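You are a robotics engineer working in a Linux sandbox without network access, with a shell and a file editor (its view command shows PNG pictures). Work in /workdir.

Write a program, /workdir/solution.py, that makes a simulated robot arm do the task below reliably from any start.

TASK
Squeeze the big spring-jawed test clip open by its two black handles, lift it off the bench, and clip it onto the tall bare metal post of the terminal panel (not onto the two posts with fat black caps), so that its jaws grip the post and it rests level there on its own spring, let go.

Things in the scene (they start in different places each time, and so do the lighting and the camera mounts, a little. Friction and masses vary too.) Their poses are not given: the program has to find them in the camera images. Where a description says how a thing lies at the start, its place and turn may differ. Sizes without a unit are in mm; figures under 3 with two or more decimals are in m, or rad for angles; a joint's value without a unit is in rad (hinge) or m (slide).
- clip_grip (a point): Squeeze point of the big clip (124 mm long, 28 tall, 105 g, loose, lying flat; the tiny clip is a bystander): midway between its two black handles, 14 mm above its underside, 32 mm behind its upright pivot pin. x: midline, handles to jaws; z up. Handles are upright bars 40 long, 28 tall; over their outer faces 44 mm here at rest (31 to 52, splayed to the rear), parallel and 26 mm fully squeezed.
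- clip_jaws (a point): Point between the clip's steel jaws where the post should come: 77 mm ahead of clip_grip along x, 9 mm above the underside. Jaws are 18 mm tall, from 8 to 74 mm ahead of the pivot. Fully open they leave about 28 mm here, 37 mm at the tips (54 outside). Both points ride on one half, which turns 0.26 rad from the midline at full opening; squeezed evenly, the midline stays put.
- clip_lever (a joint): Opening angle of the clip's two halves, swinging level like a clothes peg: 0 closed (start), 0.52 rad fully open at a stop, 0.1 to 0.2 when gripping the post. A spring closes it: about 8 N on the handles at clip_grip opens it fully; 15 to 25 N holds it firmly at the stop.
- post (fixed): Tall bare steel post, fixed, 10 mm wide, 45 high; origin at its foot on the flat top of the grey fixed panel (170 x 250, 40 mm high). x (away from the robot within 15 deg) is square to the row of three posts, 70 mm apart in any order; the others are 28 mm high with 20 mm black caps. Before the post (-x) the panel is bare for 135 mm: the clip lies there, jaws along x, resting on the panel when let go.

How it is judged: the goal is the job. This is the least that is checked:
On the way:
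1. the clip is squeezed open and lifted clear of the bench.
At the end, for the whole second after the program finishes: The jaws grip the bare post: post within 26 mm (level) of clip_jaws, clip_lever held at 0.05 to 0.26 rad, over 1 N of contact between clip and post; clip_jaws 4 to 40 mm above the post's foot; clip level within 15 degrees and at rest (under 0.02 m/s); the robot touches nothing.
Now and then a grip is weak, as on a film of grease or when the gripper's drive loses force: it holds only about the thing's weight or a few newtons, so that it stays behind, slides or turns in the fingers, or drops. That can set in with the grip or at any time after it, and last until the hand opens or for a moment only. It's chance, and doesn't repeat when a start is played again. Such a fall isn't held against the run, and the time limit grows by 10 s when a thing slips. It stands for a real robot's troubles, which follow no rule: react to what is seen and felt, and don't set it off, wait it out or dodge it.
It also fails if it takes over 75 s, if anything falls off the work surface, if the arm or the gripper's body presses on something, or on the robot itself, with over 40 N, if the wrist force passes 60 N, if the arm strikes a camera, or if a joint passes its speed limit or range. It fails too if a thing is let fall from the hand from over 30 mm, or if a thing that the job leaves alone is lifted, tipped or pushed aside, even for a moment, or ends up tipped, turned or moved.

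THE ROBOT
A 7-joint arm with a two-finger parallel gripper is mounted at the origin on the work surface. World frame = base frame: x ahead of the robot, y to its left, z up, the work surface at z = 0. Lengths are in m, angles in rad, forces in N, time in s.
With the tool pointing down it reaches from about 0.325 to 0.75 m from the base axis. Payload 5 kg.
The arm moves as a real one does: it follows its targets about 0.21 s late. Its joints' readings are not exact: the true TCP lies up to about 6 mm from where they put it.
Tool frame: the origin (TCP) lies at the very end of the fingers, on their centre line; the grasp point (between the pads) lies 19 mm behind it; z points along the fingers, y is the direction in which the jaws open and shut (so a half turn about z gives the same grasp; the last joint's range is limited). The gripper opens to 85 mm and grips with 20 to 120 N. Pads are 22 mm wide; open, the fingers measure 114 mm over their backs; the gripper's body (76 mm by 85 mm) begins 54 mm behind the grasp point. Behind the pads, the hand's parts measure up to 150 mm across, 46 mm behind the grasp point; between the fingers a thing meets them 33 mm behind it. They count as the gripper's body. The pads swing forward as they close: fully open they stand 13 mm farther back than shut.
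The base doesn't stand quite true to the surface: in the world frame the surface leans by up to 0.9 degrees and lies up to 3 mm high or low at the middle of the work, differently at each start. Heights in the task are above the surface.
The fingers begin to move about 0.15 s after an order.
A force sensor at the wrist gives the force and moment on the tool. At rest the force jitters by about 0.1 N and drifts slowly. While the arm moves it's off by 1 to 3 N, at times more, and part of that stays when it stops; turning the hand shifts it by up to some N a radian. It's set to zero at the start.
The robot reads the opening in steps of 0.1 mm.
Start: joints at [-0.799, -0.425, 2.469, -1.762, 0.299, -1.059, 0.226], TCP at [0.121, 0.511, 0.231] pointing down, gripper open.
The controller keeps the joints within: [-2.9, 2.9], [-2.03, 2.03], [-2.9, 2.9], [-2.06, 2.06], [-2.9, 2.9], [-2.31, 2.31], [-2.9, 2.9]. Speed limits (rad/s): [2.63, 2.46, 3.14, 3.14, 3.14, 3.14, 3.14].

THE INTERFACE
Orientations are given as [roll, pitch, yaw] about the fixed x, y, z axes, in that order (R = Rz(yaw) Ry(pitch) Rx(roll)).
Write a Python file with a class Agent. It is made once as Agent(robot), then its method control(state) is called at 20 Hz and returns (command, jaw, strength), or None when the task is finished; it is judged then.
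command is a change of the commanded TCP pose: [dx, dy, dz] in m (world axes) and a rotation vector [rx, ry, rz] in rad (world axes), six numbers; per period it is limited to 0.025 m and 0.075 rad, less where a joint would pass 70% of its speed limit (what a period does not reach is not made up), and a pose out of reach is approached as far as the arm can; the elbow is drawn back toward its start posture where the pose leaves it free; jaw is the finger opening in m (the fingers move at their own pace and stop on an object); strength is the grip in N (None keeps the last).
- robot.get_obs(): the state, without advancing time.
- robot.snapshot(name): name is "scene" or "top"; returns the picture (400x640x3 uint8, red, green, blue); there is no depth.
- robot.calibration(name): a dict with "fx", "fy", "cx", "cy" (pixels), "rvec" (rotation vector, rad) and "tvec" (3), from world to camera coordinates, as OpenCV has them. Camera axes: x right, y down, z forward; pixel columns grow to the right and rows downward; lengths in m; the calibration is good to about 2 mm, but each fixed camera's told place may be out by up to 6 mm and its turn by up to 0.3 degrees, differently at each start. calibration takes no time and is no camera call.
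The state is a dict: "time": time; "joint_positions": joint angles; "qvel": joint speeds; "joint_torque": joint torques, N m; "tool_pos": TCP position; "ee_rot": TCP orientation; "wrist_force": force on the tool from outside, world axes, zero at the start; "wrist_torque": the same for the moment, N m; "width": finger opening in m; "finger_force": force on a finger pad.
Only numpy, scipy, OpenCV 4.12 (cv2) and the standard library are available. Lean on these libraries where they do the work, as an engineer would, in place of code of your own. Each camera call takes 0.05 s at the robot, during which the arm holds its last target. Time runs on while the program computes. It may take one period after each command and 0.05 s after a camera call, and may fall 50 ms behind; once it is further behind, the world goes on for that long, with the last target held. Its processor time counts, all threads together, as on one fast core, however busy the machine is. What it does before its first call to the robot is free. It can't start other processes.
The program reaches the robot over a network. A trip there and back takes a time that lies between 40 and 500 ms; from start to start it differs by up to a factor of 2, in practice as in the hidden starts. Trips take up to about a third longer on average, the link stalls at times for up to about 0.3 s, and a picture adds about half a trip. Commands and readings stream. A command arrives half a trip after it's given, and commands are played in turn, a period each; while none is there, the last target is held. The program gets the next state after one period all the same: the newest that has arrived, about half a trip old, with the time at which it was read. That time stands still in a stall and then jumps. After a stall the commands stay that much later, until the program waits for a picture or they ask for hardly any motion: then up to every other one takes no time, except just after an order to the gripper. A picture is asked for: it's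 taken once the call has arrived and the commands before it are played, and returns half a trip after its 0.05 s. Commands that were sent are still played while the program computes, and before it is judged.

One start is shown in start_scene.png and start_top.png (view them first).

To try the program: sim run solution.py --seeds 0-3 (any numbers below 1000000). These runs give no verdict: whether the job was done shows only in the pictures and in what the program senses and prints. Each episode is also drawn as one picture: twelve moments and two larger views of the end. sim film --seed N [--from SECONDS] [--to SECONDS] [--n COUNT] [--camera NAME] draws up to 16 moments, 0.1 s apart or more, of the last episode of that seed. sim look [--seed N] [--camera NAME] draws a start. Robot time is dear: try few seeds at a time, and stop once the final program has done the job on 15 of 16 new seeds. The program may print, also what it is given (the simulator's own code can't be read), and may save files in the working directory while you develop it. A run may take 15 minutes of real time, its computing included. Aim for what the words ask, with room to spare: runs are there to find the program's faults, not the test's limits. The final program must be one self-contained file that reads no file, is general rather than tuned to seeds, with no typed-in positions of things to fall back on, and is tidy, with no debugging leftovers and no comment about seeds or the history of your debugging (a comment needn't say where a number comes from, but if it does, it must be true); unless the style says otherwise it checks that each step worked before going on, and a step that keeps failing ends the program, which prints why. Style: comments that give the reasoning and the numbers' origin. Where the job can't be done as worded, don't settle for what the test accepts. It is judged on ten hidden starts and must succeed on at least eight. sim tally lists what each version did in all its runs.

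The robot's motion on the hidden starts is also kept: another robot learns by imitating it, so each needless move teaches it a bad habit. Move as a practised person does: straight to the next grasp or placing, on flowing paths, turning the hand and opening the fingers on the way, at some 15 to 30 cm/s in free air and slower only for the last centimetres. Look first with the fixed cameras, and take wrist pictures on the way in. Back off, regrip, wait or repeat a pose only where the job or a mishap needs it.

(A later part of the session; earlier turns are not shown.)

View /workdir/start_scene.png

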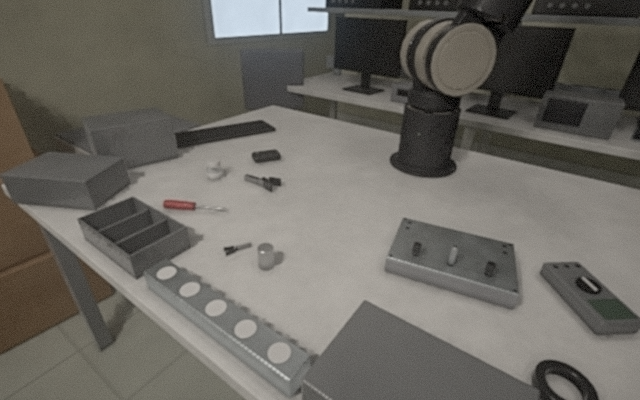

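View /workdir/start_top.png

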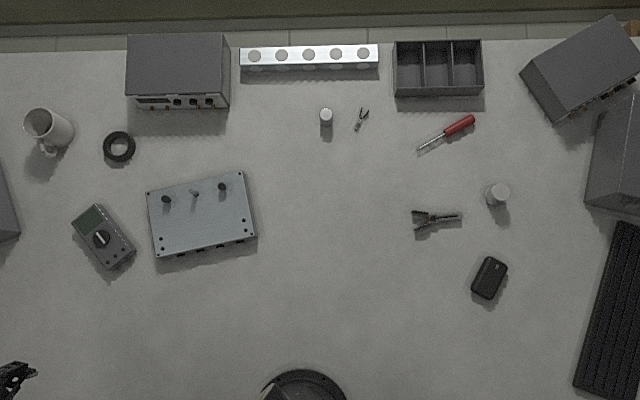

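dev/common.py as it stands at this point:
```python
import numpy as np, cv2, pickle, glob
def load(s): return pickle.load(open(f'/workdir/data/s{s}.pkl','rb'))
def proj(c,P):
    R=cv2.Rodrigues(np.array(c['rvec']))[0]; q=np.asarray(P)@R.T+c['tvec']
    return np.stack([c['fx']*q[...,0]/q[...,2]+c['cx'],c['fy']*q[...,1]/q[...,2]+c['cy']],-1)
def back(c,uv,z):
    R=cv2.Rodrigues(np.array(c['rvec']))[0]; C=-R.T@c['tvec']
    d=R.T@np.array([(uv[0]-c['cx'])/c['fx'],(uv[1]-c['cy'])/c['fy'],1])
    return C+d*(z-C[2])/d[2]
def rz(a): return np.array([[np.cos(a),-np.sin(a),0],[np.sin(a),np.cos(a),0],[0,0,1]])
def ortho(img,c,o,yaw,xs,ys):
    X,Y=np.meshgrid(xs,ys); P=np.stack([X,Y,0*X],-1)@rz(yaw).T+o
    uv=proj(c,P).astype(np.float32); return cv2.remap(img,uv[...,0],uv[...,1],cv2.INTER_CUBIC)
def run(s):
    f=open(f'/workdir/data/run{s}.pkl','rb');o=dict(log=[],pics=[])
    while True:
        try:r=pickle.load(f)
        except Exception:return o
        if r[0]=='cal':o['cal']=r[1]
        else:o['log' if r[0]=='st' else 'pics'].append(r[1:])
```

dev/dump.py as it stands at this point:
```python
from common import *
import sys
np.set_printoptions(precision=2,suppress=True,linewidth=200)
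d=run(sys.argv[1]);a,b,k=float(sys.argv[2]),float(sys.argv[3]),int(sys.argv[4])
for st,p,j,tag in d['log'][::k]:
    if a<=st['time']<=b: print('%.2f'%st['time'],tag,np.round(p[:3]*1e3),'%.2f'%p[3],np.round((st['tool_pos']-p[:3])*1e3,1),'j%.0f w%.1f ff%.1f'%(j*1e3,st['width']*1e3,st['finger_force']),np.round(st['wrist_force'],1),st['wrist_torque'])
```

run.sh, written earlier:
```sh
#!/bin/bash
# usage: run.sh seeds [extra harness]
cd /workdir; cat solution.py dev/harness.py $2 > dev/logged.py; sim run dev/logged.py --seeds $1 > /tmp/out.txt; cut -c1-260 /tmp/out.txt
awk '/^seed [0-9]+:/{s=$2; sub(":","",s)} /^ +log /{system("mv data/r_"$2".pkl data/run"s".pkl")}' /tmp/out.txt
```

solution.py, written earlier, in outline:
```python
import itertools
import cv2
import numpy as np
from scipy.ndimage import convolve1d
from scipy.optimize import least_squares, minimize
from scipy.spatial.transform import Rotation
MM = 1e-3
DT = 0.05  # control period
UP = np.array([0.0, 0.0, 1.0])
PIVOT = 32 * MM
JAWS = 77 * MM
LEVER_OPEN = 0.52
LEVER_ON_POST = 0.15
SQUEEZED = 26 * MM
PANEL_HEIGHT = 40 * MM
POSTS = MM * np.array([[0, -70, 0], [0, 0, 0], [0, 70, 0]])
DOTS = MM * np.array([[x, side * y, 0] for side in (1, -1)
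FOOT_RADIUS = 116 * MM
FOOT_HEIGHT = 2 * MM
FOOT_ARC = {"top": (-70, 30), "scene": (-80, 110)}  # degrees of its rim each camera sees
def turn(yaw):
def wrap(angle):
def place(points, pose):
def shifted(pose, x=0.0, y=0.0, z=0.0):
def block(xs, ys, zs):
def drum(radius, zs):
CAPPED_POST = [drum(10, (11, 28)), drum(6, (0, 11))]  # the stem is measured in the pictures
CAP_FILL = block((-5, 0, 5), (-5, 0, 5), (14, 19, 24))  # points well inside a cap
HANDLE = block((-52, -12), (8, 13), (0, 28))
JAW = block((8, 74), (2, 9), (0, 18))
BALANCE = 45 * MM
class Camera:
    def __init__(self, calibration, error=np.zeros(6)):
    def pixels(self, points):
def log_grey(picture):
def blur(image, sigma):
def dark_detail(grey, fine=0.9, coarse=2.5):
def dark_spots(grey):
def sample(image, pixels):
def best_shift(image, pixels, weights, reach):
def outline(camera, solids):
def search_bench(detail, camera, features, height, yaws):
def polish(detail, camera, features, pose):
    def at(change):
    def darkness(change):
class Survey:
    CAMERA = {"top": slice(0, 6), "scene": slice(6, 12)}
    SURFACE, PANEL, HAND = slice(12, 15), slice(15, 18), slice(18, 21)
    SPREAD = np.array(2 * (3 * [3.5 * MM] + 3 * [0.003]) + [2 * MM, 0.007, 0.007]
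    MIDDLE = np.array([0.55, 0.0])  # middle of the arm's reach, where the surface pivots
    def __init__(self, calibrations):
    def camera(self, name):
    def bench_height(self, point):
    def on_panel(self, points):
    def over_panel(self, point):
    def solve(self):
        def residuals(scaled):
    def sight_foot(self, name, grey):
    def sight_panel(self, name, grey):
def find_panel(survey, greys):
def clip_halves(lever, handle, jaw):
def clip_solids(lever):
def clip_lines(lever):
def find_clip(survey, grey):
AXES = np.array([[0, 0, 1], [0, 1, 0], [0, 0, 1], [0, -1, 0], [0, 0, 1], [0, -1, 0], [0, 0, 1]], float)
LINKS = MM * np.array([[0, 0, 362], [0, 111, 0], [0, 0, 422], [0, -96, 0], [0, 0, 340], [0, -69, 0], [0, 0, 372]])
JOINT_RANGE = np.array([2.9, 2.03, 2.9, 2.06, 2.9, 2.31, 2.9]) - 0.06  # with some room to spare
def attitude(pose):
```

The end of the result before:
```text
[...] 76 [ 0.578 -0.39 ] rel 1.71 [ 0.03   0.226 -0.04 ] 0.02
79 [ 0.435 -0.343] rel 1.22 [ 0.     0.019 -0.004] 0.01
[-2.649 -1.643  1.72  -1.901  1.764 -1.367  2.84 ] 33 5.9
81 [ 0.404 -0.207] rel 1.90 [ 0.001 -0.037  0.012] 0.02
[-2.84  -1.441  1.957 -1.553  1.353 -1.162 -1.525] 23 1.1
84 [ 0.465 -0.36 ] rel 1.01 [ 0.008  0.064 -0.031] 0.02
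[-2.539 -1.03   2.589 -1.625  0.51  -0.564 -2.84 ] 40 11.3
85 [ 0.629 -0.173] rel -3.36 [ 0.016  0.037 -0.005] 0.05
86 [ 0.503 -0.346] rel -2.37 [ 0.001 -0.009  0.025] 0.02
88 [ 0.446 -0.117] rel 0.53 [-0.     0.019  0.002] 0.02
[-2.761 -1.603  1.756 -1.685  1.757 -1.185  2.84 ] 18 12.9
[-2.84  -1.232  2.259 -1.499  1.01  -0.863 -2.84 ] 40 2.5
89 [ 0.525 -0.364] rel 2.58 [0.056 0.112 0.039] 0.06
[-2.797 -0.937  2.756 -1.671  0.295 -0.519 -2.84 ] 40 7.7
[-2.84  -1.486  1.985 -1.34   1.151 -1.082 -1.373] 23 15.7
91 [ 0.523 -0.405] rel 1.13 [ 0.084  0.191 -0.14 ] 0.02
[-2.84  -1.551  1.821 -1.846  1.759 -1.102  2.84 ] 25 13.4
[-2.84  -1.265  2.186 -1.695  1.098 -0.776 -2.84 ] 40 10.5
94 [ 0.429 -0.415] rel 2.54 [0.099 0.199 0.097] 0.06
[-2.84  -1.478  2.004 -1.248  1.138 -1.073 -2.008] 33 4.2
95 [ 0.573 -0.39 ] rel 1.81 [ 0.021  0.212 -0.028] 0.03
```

```bash
cd /workdir; sed -i '/print(fit.x/d' solution.py; dev/run.sh 1,4,20,21,29,91
```

```text
seed 1: ran (16.89 s, 0.28 s of it while the program computed)
  peaks (forces smoothed over 0.04 s; joint_speed as a share of its limit): {'wrist_N': 16.62, 'joint_speed': 0.24}
  printed:
    log -0.06969
    touch 0.8021708186220083
seed 4: ran (19.1 s, 0.27 s of it while the program computed)
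  peaks (forces smoothed over 0.04 s; joint_speed as a share of its limit): {'wrist_N': 14.85, 'joint_speed': 0.42}
  printed:
    log -0.08095
    touch -0.2049219697340468
seed 20: ran (16.6 s, 0.26 s of it while the program computed)
  peaks (forces smoothed over 0.04 s; joint_speed as a share of its limit): {'wrist_N': 18.81, 'joint_speed': 0.26}
  printed:
    log -0.10510
    touch 1.1586624041798819
seed 21: ran (20.9 s, 0.31 s of it while the program computed)
  peaks (forces smoothed over 0.04 s; joint_speed as a share of its limit): {'wrist_N': 16.32, 'joint_speed': 0.34}
  printed:
    log -0.08867
    touch -2.027344570551516
seed 29: ran (17.28 s, 0.31 s of it while the program computed)
  peaks (forces smoothed over 0.04 s; joint_speed as a share of its limit): {'wrist_N': 13.79, 'joint_speed': 0.41}
  printed:
    log -0.05817
    touch -0.9802258529781407
seed 91: ran (22.27 s, 0.24 s of it while the program computed)
  peaks (forces smoothed over 0.04 s; joint_speed as a share of its limit): {'wrist_N': 13.8, 'joint_speed': 0.26}
  printed:
    log -0.05774
    touch 0.4135799127035142
seed 1 drawn, picture: /workdir/pics/film_22_1.png
seed 4 drawn, picture: /workdir/pics/film_22_4.png
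seed 20 drawn, picture: /workdir/pics/film_22_20.png
seed 21 drawn, picture: /workdir/pics/film_22_21.png
seed 29 drawn, picture: /workdir/pics/film_22_29.png
seed 91 drawn, picture: /workdir/pics/film_22_91.png
6 run
```

```bash
cd /workdir/dev; cat > crops.py <<'E'
from common import *
import sys
rows=[]
for s in sys.argv[1:]:
    d=run(s);o=[]
    for n,tag,im,st,x in d['pics'][2:]:
        p=x['pose'];q=p[:3]+rz(p[3])@[.03,0,0]
        if len(o)>=3 :q[2]=.06
        u,v=proj(d['cal'][n],q).astype(int);v=max(v,52)
        o.append(cv2.resize(im[v-52:v+44,u-48:u+48,::-1],None,fx=3.3,fy=3.3,interpolation=cv2.INTER_CUBIC))
    rows.append(np.hstack(o[:5]))
cv2.imwrite('/tmp/z.png',cv2.convertScaleAbs(np.vstack(rows),alpha=1.4))
E
python3 crops.py 1 4 20 21 29 91; python3 dump.py 1 3.5 20 2
```

View /tmp/z.png

```text
3.58 pick [473. -28. 152.] -1.14 [ -7.2 169.6  20.4] j78 w77.9 ff0.0 [-0.7 -0.1 -1.4] [-0.01 -0.01 -0.01]
3.70 pick [468. -57. 149.] -1.25 [  4.2 164.7  19.9] j78 w77.9 ff0.0 [-0.5 -0.1 -1. ] [-0.   -0.05 -0.01]
3.80 pick [461. -86. 145.] -1.37 [ 14.5 164.   20. ] j78 w77.9 ff0.0 [0.7 0.1 0.1] [ 0.   -0.01 -0.01]
3.89 pick [ 452. -115.  142.] -1.48 [ 24.5 165.   20.5] j78 w77.9 ff0.0 [-1.   0.1 -0.4] [ 0.01 -0.03  0.  ]
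4.00 pick [ 444. -138.  136.] -1.57 [ 32.5 156.3  22.1] j78 w77.9 ff0.0 [-0.7  0.7 -0.8] [-0.  0.  0.]
4.09 pick [ 439. -152.  127.] -1.63 [ 35.6 142.6  27.8] j78 w77.9 ff0.0 [-0.1  0.4 -0.4] [-0.01 -0.02  0.  ]
4.19 pick [ 438. -156.  115.] -1.64 [ 33.4 117.2  36.8] j78 w77.9 ff0.0 [-0.8 -0.  -0.2] [-0.01 -0.03 -0.  ]
4.30 pick [ 438. -156.  101.] -1.64 [27.3 85.9 46.8] j78 w77.9 ff0.0 [ 0.9  0.6 -0.2] [-0.01 -0.03 -0.  ]
4.39 pick [ 438. -156.   87.] -1.64 [20.7 59.8 57.5] j78 w77.9 ff0.0 [-0.4  0.3  1.8] [-0.02 -0.    0.01]
4.50 pick [ 438. -156.   73.] -1.64 [12.3 31.7 66.6] j78 w77.9 ff0.0 [-0.5  0.7  1. ] [-0.03  0.   -0.01]
4.59 pick [ 438. -156.   59.] -1.64 [ 6.4 13.5 74.2] j78 w77.9 ff0.0 [-0.5 -1.   1.1] [-0.07  0.03 -0.03]
4.68 pick [ 438. -156.   47.] -1.64 [ 2.7  3.1 77.2] j78 w77.9 ff0.0 [-0.1 -0.8  0. ] [-0.07  0.03 -0.02]
4.79 pick [ 438. -156.   38.] -1.64 [ 1.  -1.1 72.9] j78 w77.9 ff0.0 [-0.9 -0.   0.4] [-0.02  0.01 -0.01]
4.89 pick [ 438. -156.   31.] -1.64 [ 0.6 -1.3 66.1] j78 w77.9 ff0.0 [-0.2  0.4 -0.2] [ 0.    0.   -0.01]
4.99 pick [ 438. -156.   25.] -1.64 [ 0.6 -1.4 58.3] j78 w77.9 ff0.0 [-0.7  0.3  0.7] [ 0.01 -0.01  0.01]
5.09 pick [ 438. -156.   19.] -1.64 [ 0.4 -1.6 50.3] j78 w77.9 ff0.0 [-0.7  0.7  0.3] [-0.01 -0.01  0.  ]
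5.20 pick [ 438. -156.   15.] -1.64 [-0.1 -1.9 41. ] j78 w77.9 ff0.0 [-0.6  0.6 -0. ] [-0.02 -0.01 -0.01]
5.30 pick [ 438. -156.   12.] -1.64 [-1.1 -2.2 32.5] j78 w77.9 ff0.0 [-0.6  0.1  0.1] [-0.01 -0.01  0.01]
5.40 pick [ 438. -156.   12.] -1.64 [-1.2 -1.7 24.7] j78 w77.9 ff0.0 [-0.7  0.1 -0.5] [ 0.01 -0.01 -0.  ]
5.48 pick/arrive/wait [ 438. -156.   11.] -1.64 [-0.4 -0.9 19.1] j78 w77.9 ff0.0 [-0.4  0.7  0. ] [-0.02 -0.   -0.01]
5.58 pick/arrive/wait [ 438. -156.   11.] -1.64 [ 0.3 -0.1 13.6] j78 w77.9 ff0.0 [0.2 0.7 0. ] [-0.02 -0.03 -0.01]
5.70 pick/wait [ 438. -156.   11.] -1.64 [0.3 0.2 6.9] j0 w77.9 ff0.0 [-0.6  0.5 -0.3] [-0.    0.01 -0.01]
5.80 pick/wait [ 438. -156.   11.] -1.64 [-0.1 -0.1  3.1] j0 w77.9 ff0.0 [-0.3  0.5 -0.1] [-0.02 -0.   -0.  ]
5.85 pick/move [ 438. -156.   12.] -1.64 [-0.3 -0.3  1.8] j0 w77.9 ff0.0 [-0.4  0.5 -0.1] [-0.02 -0.   -0.01]
5.98 pick/move [ 438. -156.   12.] -1.64 [-0.  -0.2 -0. ] j0 w77.9 ff0.0 [-0.7  0.4  0. ] [-0.02 -0.   -0.01]
6.10 pick/move [ 438. -156.   13.] -1.64 [ 0.3  0.1 -1.3] j0 w77.9 ff0.0 [-0.5  0.6  0.2] [-0.02 -0.02 -0.  ]
6.19 pick/move [ 438. -156.   14.] -1.64 [ 0.3  0.3 -2.3] j0 w68.9 ff0.0 [-0.4  0.6  0. ] [-0.02 -0.01 -0.01]
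6.30 pick/move [ 438. -156.   14.] -1.64 [ 0.3  0.2 -2.7] j0 w53.1 ff0.0 [-0.2  0.5  0.1] [ 0.01 -0.02 -0.01]
6.38 pick/move [ 438. -156.   14.] -1.64 [ 0.3  0.2 -2.7] j0 w41.7 ff4.9 [-0.8  1.3  9.9] [ 0.24  0.05 -0.03]
6.49 carry/move [ 438. -156.   15.] -1.64 [ 0.4  0.1 -2.8] j0 w25.3 ff20.8 [-1.3  0.8 21.3] [ 0.01  0.19 -0.01]
6.59 carry/move [ 438. -156.   18.] -1.64 [ 0.6 -0.1 -5.5] j0 w25.3 ff19.6 [-0.4  0.6 -0.8] [ 0.01  0.01 -0.01]
6.70 carry/move [ 438. -156.   28.] -1.64 [  0.5  -0.3 -14.5] j0 w25.3 ff19.6 [-0.7  0.2 -1. ] [ 0.04  0.01 -0.01]
6.79 carry/move [ 438. -156.   45.] -1.64 [  0.8  -0.2 -30.7] j0 w25.3 ff19.6 [-0.4  0.5 -1.3] [ 0.04 -0.01 -0.03]
6.89 carry/move [ 438. -156.   64.] -1.64 [  0.7   0.2 -50.1] j0 w25.3 ff19.6 [-0.4  0.5 -1.2] [ 0.04 -0.03 -0.01]
7.00 carry/move [ 438. -156.   84.] -1.64 [  0.1  -0.  -69.5] j0 w25.3 ff19.6 [-0.3  0.6 -1.4] [ 0.05 -0.    0.  ]
7.08 carry/move [ 439. -153.  102.] -1.63 [ -1.7  -3.2 -85.3] j0 w25.3 ff19.6 [-0.5  0.6 -1.4] [ 0.06  0.01 -0.02]
7.18 carry/move [ 443. -144.  114.] -1.57 [ -6.2 -13.2 -91.8] j0 w25.3 ff19.6 [-0.9  0.8 -2.4] [ 0.02 -0.01 -0.03]
7.30 carry/move [ 450. -127.  120.] -1.46 [-12.9 -30.6 -83.6] j0 w25.3 ff19.6 [-0.6 -0.4 -2.2] [ 0.03 -0.01 -0.03]
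7.40 carry/move [ 457. -106.  123.] -1.33 [-19.  -51.  -69.3] j0 w25.3 ff19.6 [-0.7 -0.2 -1.4] [ 0.04 -0.02 -0.01]
7.50 carry/move [463. -84. 126.] -1.20 [-24.7 -71.7 -52.9] j0 w25.3 ff19.6 [-0.3 -0.  -0.4] [ 0.05 -0.01 -0.01]
7.60 carry/move [469. -62. 129.] -1.07 [-29.4 -91.7 -37.5] j0 w25.3 ff19.6 [-0.8  0.  -1.1] [ 0.    0.01 -0.01]
7.69 carry/move [473. -40. 132.] -0.94 [ -31.2 -108.8  -26.8] j0 w25.3 ff19.6 [-1.  -1.2 -0.4] [-0.01  0.02 -0.02]
7.80 carry/move [477. -17. 135.] -0.81 [ -29.5 -118.2  -19.1] j0 w25.3 ff19.6 [-1.5 -0.6  0.6] [-0.01  0.04 -0.02]
7.90 carry/move [479.   6. 137.] -0.68 [ -25.6 -123.6  -16.3] j0 w25.3 ff19.6 [-0.9  0.  -0.6] [ 0.    0.02 -0.01]
7.95 carry/move [480.  29. 140.] -0.55 [ -23.6 -136.8  -17. ] j0 w25.3 ff19.6 [ 0.6  0.5 -0.2] [-0.    0.   -0.02]
8.09 carry/move [480.  52. 143.] -0.42 [ -15.9 -129.7  -15.2] j0 w25.3 ff19.6 [-0.8  0.7 -1.3] [0.03 0.02 0.  ]
8.20 carry/move [479.  75. 146.] -0.29 [  -9.4 -129.2  -14.9] j0 w25.3 ff19.6 [-0.3  1.6 -2. ] [ 0.02  0.02 -0.01]
8.29 carry/move [477.  98. 148.] -0.16 [  -3.5 -132.1  -15.1] j0 w25.3 ff19.6 [-1.5  0.8 -0.3] [ 0.04  0.02 -0.  ]
8.40 carry/move [473. 121. 151.] -0.03 [   3.  -130.8  -14.8] j0 w25.3 ff19.6 [ 0.3 -0.1 -0.5] [0.02 0.02 0.02]
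8.48 carry/move [469. 143. 154.] 0.09 [   8.7 -133.5  -15.1] j0 w25.3 ff19.6 [ 0.1  0.8 -2.2] [ 0.02  0.03 -0.01]
8.56 carry/move [466. 159. 156.] 0.18 [  12.9 -132.   -14.9] j0 w25.3 ff19.6 [-0.7  0.8 -1.7] [0.03 0.01 0.  ]
8.68 carry/move [464. 166. 157.] 0.22 [  14.5 -112.   -12.5] j0 w25.3 ff19.6 [-0.8 -0.  -2.4] [ 0.02  0.04 -0.01]
8.77 carry/move [464. 167. 157.] 0.22 [ 14.  -92.  -10.2] j0 w25.3 ff19.6 [ 0.1 -0.2 -1.3] [ 0.02  0.03 -0.02]
8.87 carry/wait [464. 167. 157.] 0.22 [ 12.2 -68.7  -7.4] j0 w25.3 ff19.6 [-0.7 -0.8 -1.3] [0.02 0.02 0.01]
9.00 clip_on [464. 167. 157.] 0.22 [  7.7 -38.6  -3.6] j0 w25.3 ff19.6 [-0.6 -0.2 -1.8] [0.03 0.05 0.  ]
10.05 clip_on [464. 167. 154.] 0.22 [ 0.1 -0.1  2.3] j0 w25.3 ff19.6 [-0.3  0.1 -1. ] [-0.02  0.02 -0.01]
10.16 clip_on [464. 167. 147.] 0.22 [ 0.1 -0.   9.3] j0 w25.3 ff19.6 [-0.4 -0.1 -1.2] [-0.01  0.04 -0.  ]
10.26 clip_on [464. 167. 136.] 0.22 [ 0.1 -0.  21.2] j0 w25.3 ff19.6 [-0.3  0.  -1.2] [-0.    0.05  0.  ]
10.34 clip_on [464. 167. 122.] 0.22 [ 0.1 -0.  35. ] j0 w25.3 ff19.6 [-0.2 -0.1 -1.2] [-0.02  0.04  0.01]
10.41 clip_on [464. 167. 108.] 0.22 [ 0.   0.1 49. ] j0 w25.3 ff19.6 [-0.3 -0.1 -1.1] [-0.    0.05  0.01]
10.53 clip_on [464. 167.  94.] 0.22 [ 0.4  1.5 61.3] j0 w25.3 ff19.6 [-0.2 -0.3 -0.7] [-0.01  0.04 -0.01]
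10.64 clip_on [464. 167.  83.] 0.22 [ 0.5  2.8 66.4] j0 w25.3 ff19.6 [-0.2 -0.2 -0.9] [-0.01  0.05 -0.01]
10.75 clip_on [464. 167.  75.] 0.22 [ 0.2  1.8 63.4] j28 w25.3 ff19.6 [-0.3  0.4 -1.3] [-0.    0.06  0.  ]
10.86 clip_on [464. 167.  68.] 0.22 [ 0.1  0.2 55.7] j28 w25.3 ff19.6 [-0.8  0.4 -0.6] [-0.02  0.03 -0.01]
10.96 clip_on [464. 167.  63.] 0.22 [ 0.1 -0.9 47.6] j28 w25.3 ff19.6 [-0.3  0.2  0.1] [-0.    0.06 -0.01]
11.07 clip_on [464. 167.  59.] 0.22 [-0.1 -1.5 37.3] j28 w25.3 ff19.6 [-1.1  0.2 -0.8] [-0.    0.05  0.01]
11.13 clip_on [464. 167.  57.] 0.22 [-0.2 -1.7 31.3] j28 w25.3 ff19.6 [-0.4  0.2 -1.6] [-0.02  0.06 -0.01]
11.25 clip_on [464. 167.  57.] 0.22 [-0.  -1.4 21.1] j28 w28.0 ff4.8 [-1.  -0.2 -2.4] [-0.07  0.35 -0.01]
11.82 clip_on [464. 167.  56.] 0.22 [0.2 0.1 1.8] j28 w28.0 ff4.8 [-0.3 -0.1 -0.2] [-0.01 -0.04 -0.02]
11.93 clip_on [464. 167.  54.] 0.22 [0.2 0.4 2.9] j28 w28.0 ff4.8 [-0.2 -0.3 -0.2] [-0.03 -0.06 -0.02]
12.02 clip_on [464. 167.  53.] 0.22 [0.2 0.5 4. ] j28 w28.0 ff4.8 [-0.2 -0.3 -0.3] [-0.02 -0.05 -0.01]
12.13 clip_on [464. 167.  53.] 0.22 [0.2 0.4 4. ] j28 w28.0 ff4.9 [-0.4 -0.2 -0.3] [-0.   -0.04 -0.01]
12.23 clip_on [464. 167.  53.] 0.22 [0.2 0.4 4. ] j28 w28.0 ff4.8 [-0.5  0.  -0.1] [ 0.01 -0.03 -0.01]
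12.34 clip_on [464. 167.  52.] 0.22 [0.1 0.3 4. ] j28 w28.0 ff4.8 [-0.3 -0.2 -0.2] [ 0.02 -0.02  0.01]
12.43 clip_on [464. 167.  51.] 0.22 [0.  0.1 4. ] j28 w28.0 ff4.8 [-0.5 -0.   0. ] [ 0.04 -0.04  0.01]
12.49 clip_on [464. 167.  50.] 0.22 [-0.1 -0.2  4. ] j28 w28.0 ff4.8 [-0.5  0.2  0. ] [ 0.05 -0.04 -0.  ]
12.64 clip_on [464. 167.  49.] 0.22 [-0.1 -0.5  4. ] j28 w28.0 ff4.8 [-0.5  0.1 -0. ] [ 0.03 -0.02 -0.01]
12.72 clip_on [464. 167.  49.] 0.22 [-0.  -0.3  4. ] j28 w28.0 ff4.9 [-0.6 -0.2  0.2] [-0.   -0.02  0.02]
12.83 clip_on [464. 167.  48.] 0.22 [-0.  0.  4.] j28 w28.0 ff4.8 [-0.4 -0.   0. ] [-0.   -0.03 -0.04]
12.92 clip_on/wait [464. 167.  48.] 0.22 [-0.1 -0.   3.7] j70 w28.0 ff5.4 [-0.5  0.9  9.2] [0.15 0.15 0.01]
13.03 clip_on/wait [464. 167.  48.] 0.22 [ 0.  -0.1  2.7] j70 w28.0 ff5.0 [-0.7  2.1  9.7] [ 0.4   0.15 -0.03]
13.11 clip_on/wait [464. 167.  48.] 0.22 [ 0.1 -0.1  2. ] j70 w28.0 ff4.9 [-0.1  2.5  9.3] [ 0.42  0.05 -0.  ]
13.24 clip_on/wait [464. 167.  48.] 0.22 [ 0.1 -0.2  1.2] j70 w28.0 ff4.8 [-0.   2.1  9.4] [0.38 0.07 0.  ]
13.34 clip_on/move [464. 167.  49.] 0.22 [ 0.1 -0.1  0. ] j70 w28.0 ff4.8 [0.2 1.3 9.2] [ 0.24  0.03 -0.01]
13.44 clip_on/move [464. 167.  53.] 0.22 [ 0.  -0.2 -4.8] j70 w32.8 ff4.2 [-0.5 -0.2 -0.4] [ 0.   -0.    0.01]
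13.52 clip_on/move [464. 167.  63.] 0.22 [ -0.1  -0.3 -14.7] j70 w43.8 ff2.4 [ 0.2 -1.  -0.5] [-0.21 -0.11 -0.08]
13.62 clip_on/move [464. 167.  76.] 0.22 [ -0.1  -0.4 -28.1] j70 w59.7 ff0.0 [-0.1  0.1  0.2] [-0.01 -0.01  0.01]
13.74 clip_on/move [464. 167.  90.] 0.22 [ -0.1  -0.3 -42.1] j70 w70.0 ff0.0 [-0.2 -0.   0.2] [-0.   -0.02 -0.  ]
13.84 clip_on/move [464. 167. 104.] 0.22 [ -0.1  -0.3 -55.8] j70 w70.0 ff0.0 [ 0.   0.2 -0.3] [ 0.02 -0.02 -0.01]
13.92 clip_on/move [464. 167. 116.] 0.22 [ -0.4  -0.9 -66.5] j70 w70.0 ff0.0 [-0.5  0.  -0.3] [0.01 0.   0.01]
14.04 clip_on/move [464. 167. 124.] 0.22 [  0.   -1.7 -66.1] j70 w70.0 ff0.0 [-0.1 -0.5 -0.1] [-0.01  0.   -0.01]
14.12 clip_on/move [464. 167. 127.] 0.22 [  0.4  -1.  -59.5] j70 w70.0 ff0.0 [-0.  -0.  -0.4] [-0.   -0.02  0.01]
14.24 clip_on/move [464. 167. 128.] 0.22 [  0.3   0.5 -43.9] j70 w70.0 ff0.0 [-0.5 -0.2  0.8] [0.01 0.01 0.  ]
14.33 clip_on/wait [464. 167. 128.] 0.22 [  0.5   1.6 -30.9] j70 w70.0 ff0.0 [-0.7 -0.   0.3] [ 0.01 -0.03  0.01]
14.44  [464. 167. 128.] 0.22 [  0.6   2.2 -17.1] j70 w70.0 ff0.0 [-0.5  0.4 -0.3] [ 0.02 -0.   -0.03]
```

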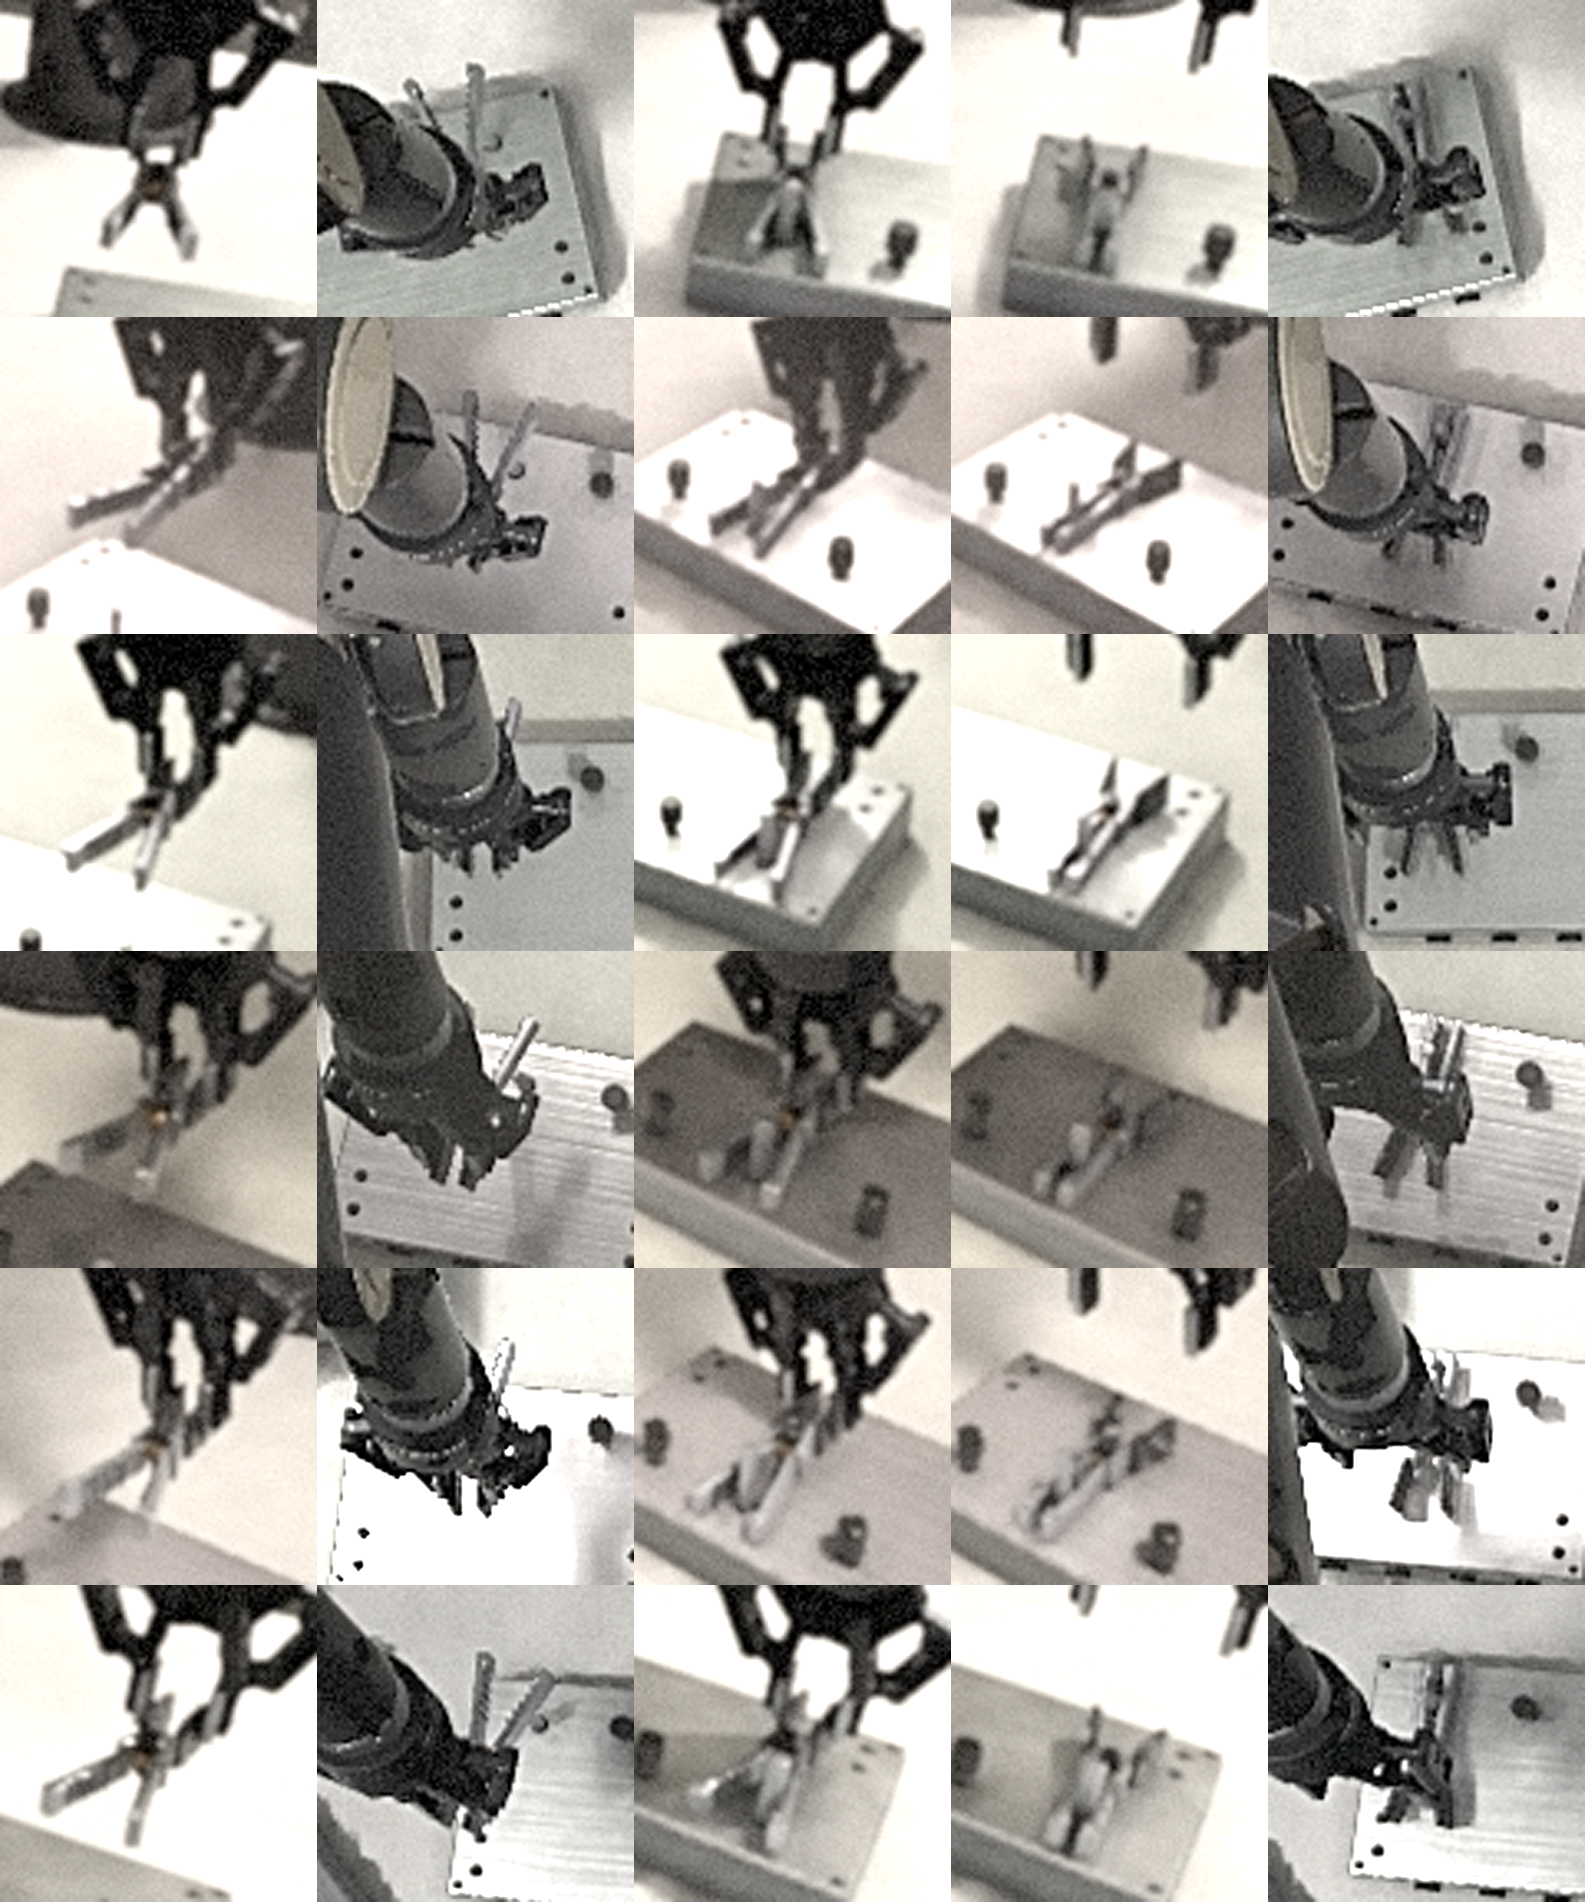

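```bash
cd /workdir/dev; cat > t4.py <<'E'
import sys;sys.path.insert(0,'..')
from solution import *
from common import run
np.set_printoptions(precision=2,suppress=True,linewidth=200)
def bar(a,b,hx,r):
    t=np.linspace(0,2*np.pi,8,endpoint=False)
    return MM*np.array([[x,p[0]+r*np.cos(k),p[1]+r*np.sin(k)] for x in(-hx,hx) for p in(a,b) for k in t])
F=[bar((16.5,4),(18,40),11,4),bar((21,46),(38,51),12,5),bar((38,51),(59,94),11,5),bar((59,94),(31,108),6,6),bar((20,45),(13,102),19,5)]
HAND=F+[f*[1,-1,1] for f in F]+[drum(36,(100,160))]
def change(g,g0):
    d=blur(g-g0,.5);d-=np.median(d)
    return d
ims=[]
for s in sys.argv[1:]:
    d=run(s);S=Survey(d['cal']);G={p[0]:log_grey(p[2]) for p in d['pics'][:2]};post=find_panel(S,G);cam=S.camera('scene');o=[]
    sc=[p for p in d['pics'][2:] if p[0]=='scene']
    for n,tag,im,st,x in sc[:2]:
        g=log_grey(im);h=hand_pose(st['tool_pos'],Rotation.from_euler('xyz',st['ee_rot']).as_matrix(),0);R=attitude(h)
        D=change(g,G['scene']);sol=[R.apply(p)+h[:3] for p in HAND]
        pat=outline(cam,sol)
        a=best_shift(-g,*pat,7);b=best_shift(np.clip(-D,0,.8),*pat,7)
        clear=np.clip((G['scene']-np.median(G['scene'][200:300,200:500])+.9)/.4,0,1)
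        c=best_shift(clear*(np.clip(-D,0,.8)-.4),*pat,7)
        print(s,tag,'raw',a[0],'%.2f'%a[1],'diff',b[0],'%.2f'%b[1],'lik',c[0],'%.2f'%c[1],'lag',(st['tool_pos']-x['pose'][:3])*1e3)
        E=np.minimum(np.abs(D),.4)
        if tag=='carry':
          r=[]
          for pitch in(-20,-10,0,10,20,30,45,60,80):
            T=Rotation.from_euler('ZY',[h[3],np.radians(pitch)]);cs=[T.apply(p-[0,0,.02])+h[:3]+[0,0,.02-.015] for p in clip_solids(LEVER_OPEN)[2:4]]
            px,w=outline(cam,cs);r.append(best_shift(E,px+c[0],w,3))
            if pitch==0: keep=[(p,c[0]+r[-1][0]) for p in cs];sh=r[-1][0]
          print('    pitch',np.array([k[1] for k in r]),sh)
        u,v=cam.pixels(h[:3]+[.02,0,.04]).astype(int);k=4
        for img in ([im[...,::-1]]+([cv2.cvtColor((E*400).astype(np.uint8),cv2.COLOR_GRAY2BGR)] if tag=='carry' else [])):
          I=cv2.convertScaleAbs(cv2.resize(img[v-60:v+60,u-60:u+50],None,fx=k,fy=k,interpolation=cv2.INTER_CUBIC),alpha=1.5)
          for P,shf in [(p,c[0]) for p in sol]+(keep if tag=='carry' else []):
            cv2.polylines(I,[cv2.convexHull(((cam.pixels(P)+shf-[u-60,v-60]+.5)*k).astype(np.int32))],True,(0,0,255))
          o.append(I)
    ims.append(np.hstack(o[:2]))
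cv2.imwrite('/tmp/z.png',np.vstack([np.hstack(ims[i:i+2]) for i in range(0,len(ims),2)]))
E
python3 t4.py 1 4 20 21 29 91
```

View /tmp/z.png

```text
1 carry raw [-1.  3.] 0.63 diff [0. 1.] 0.30 lik [1. 0.] 0.17 lag [ 0.54 -2.22 -0.19]
    pitch [0.01 0.11 0.24 0.22 0.08 0.04 0.03 0.03 0.03] [0. 1.]
1 clip_on raw [0. 1.] 0.90 diff [1. 0.] 0.40 lik [1. 0.] 0.37 lag [0.15 0.05 0.67]
4 carry raw [0. 3.] 0.37 diff [0. 3.] 0.29 lik [0. 3.] 0.23 lag [0.43 1.91 1.58]
    pitch [0.03 0.14 0.15 0.07 0.03 0.03 0.02 0.02 0.01] [ 1. -2.]
4 clip_on raw [1. 0.] 0.47 diff [1. 0.] 0.31 lik [1. 0.] 0.29 lag [-0.08  0.24  0.47]
20 carry raw [ 0. -1.] 0.93 diff [ 0. -1.] 0.37 lik [0. 0.] 0.31 lag [-0.28 -1.63 -0.07]
    pitch [0.05 0.11 0.18 0.14 0.1  0.02 0.03 0.05 0.06] [-1.  0.]
20 clip_on raw [ 0. -1.] 0.97 diff [0. 0.] 0.43 lik [0. 0.] 0.42 lag [0.08 0.24 0.78]
21 carry raw [ 1. -2.] 0.41 diff [ 2. -1.] 0.21 lik [ 2. -1.] 0.18 lag [ 0.6  -0.58  0.81]
    pitch [0.01 0.02 0.04 0.02 0.01 0.01 0.01 0.01 0.01] [ 0. -1.]
21 clip_on raw [ 1. -2.] 0.56 diff [ 1. -1.] 0.24 lik [ 1. -1.] 0.23 lag [ 0.03 -0.13  0.25]
29 carry raw [-1. -1.] 0.65 diff [-1.  1.] 0.30 lik [-1.  1.] 0.27 lag [0.31 2.18 2.46]
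    pitch [0.04 0.07 0.1  0.1  0.06 0.05 0.02 0.04 0.05] [3.7 0. ]
29 clip_on raw [ 1. -1.] 0.74 diff [ 1. -1.] 0.31 lik [ 1. -1.] 0.31 lag [-0.31 -0.08  0.35]
91 carry raw [1. 0.] 0.69 diff [ 2. -1.] 0.31 lik [ 2. -1.] 0.27 lag [ 0.91 -1.48  0.36]
    pitch [0.02 0.04 0.06 0.04 0.01 0.02 0.03 0.03 0.04] [ 0. -3.]
91 clip_on raw [ 2. -3.] 0.84 diff [ 2. -2.] 0.38 lik [ 2. -2.] 0.38 lag [ 0.04 -0.07  0.53]
```

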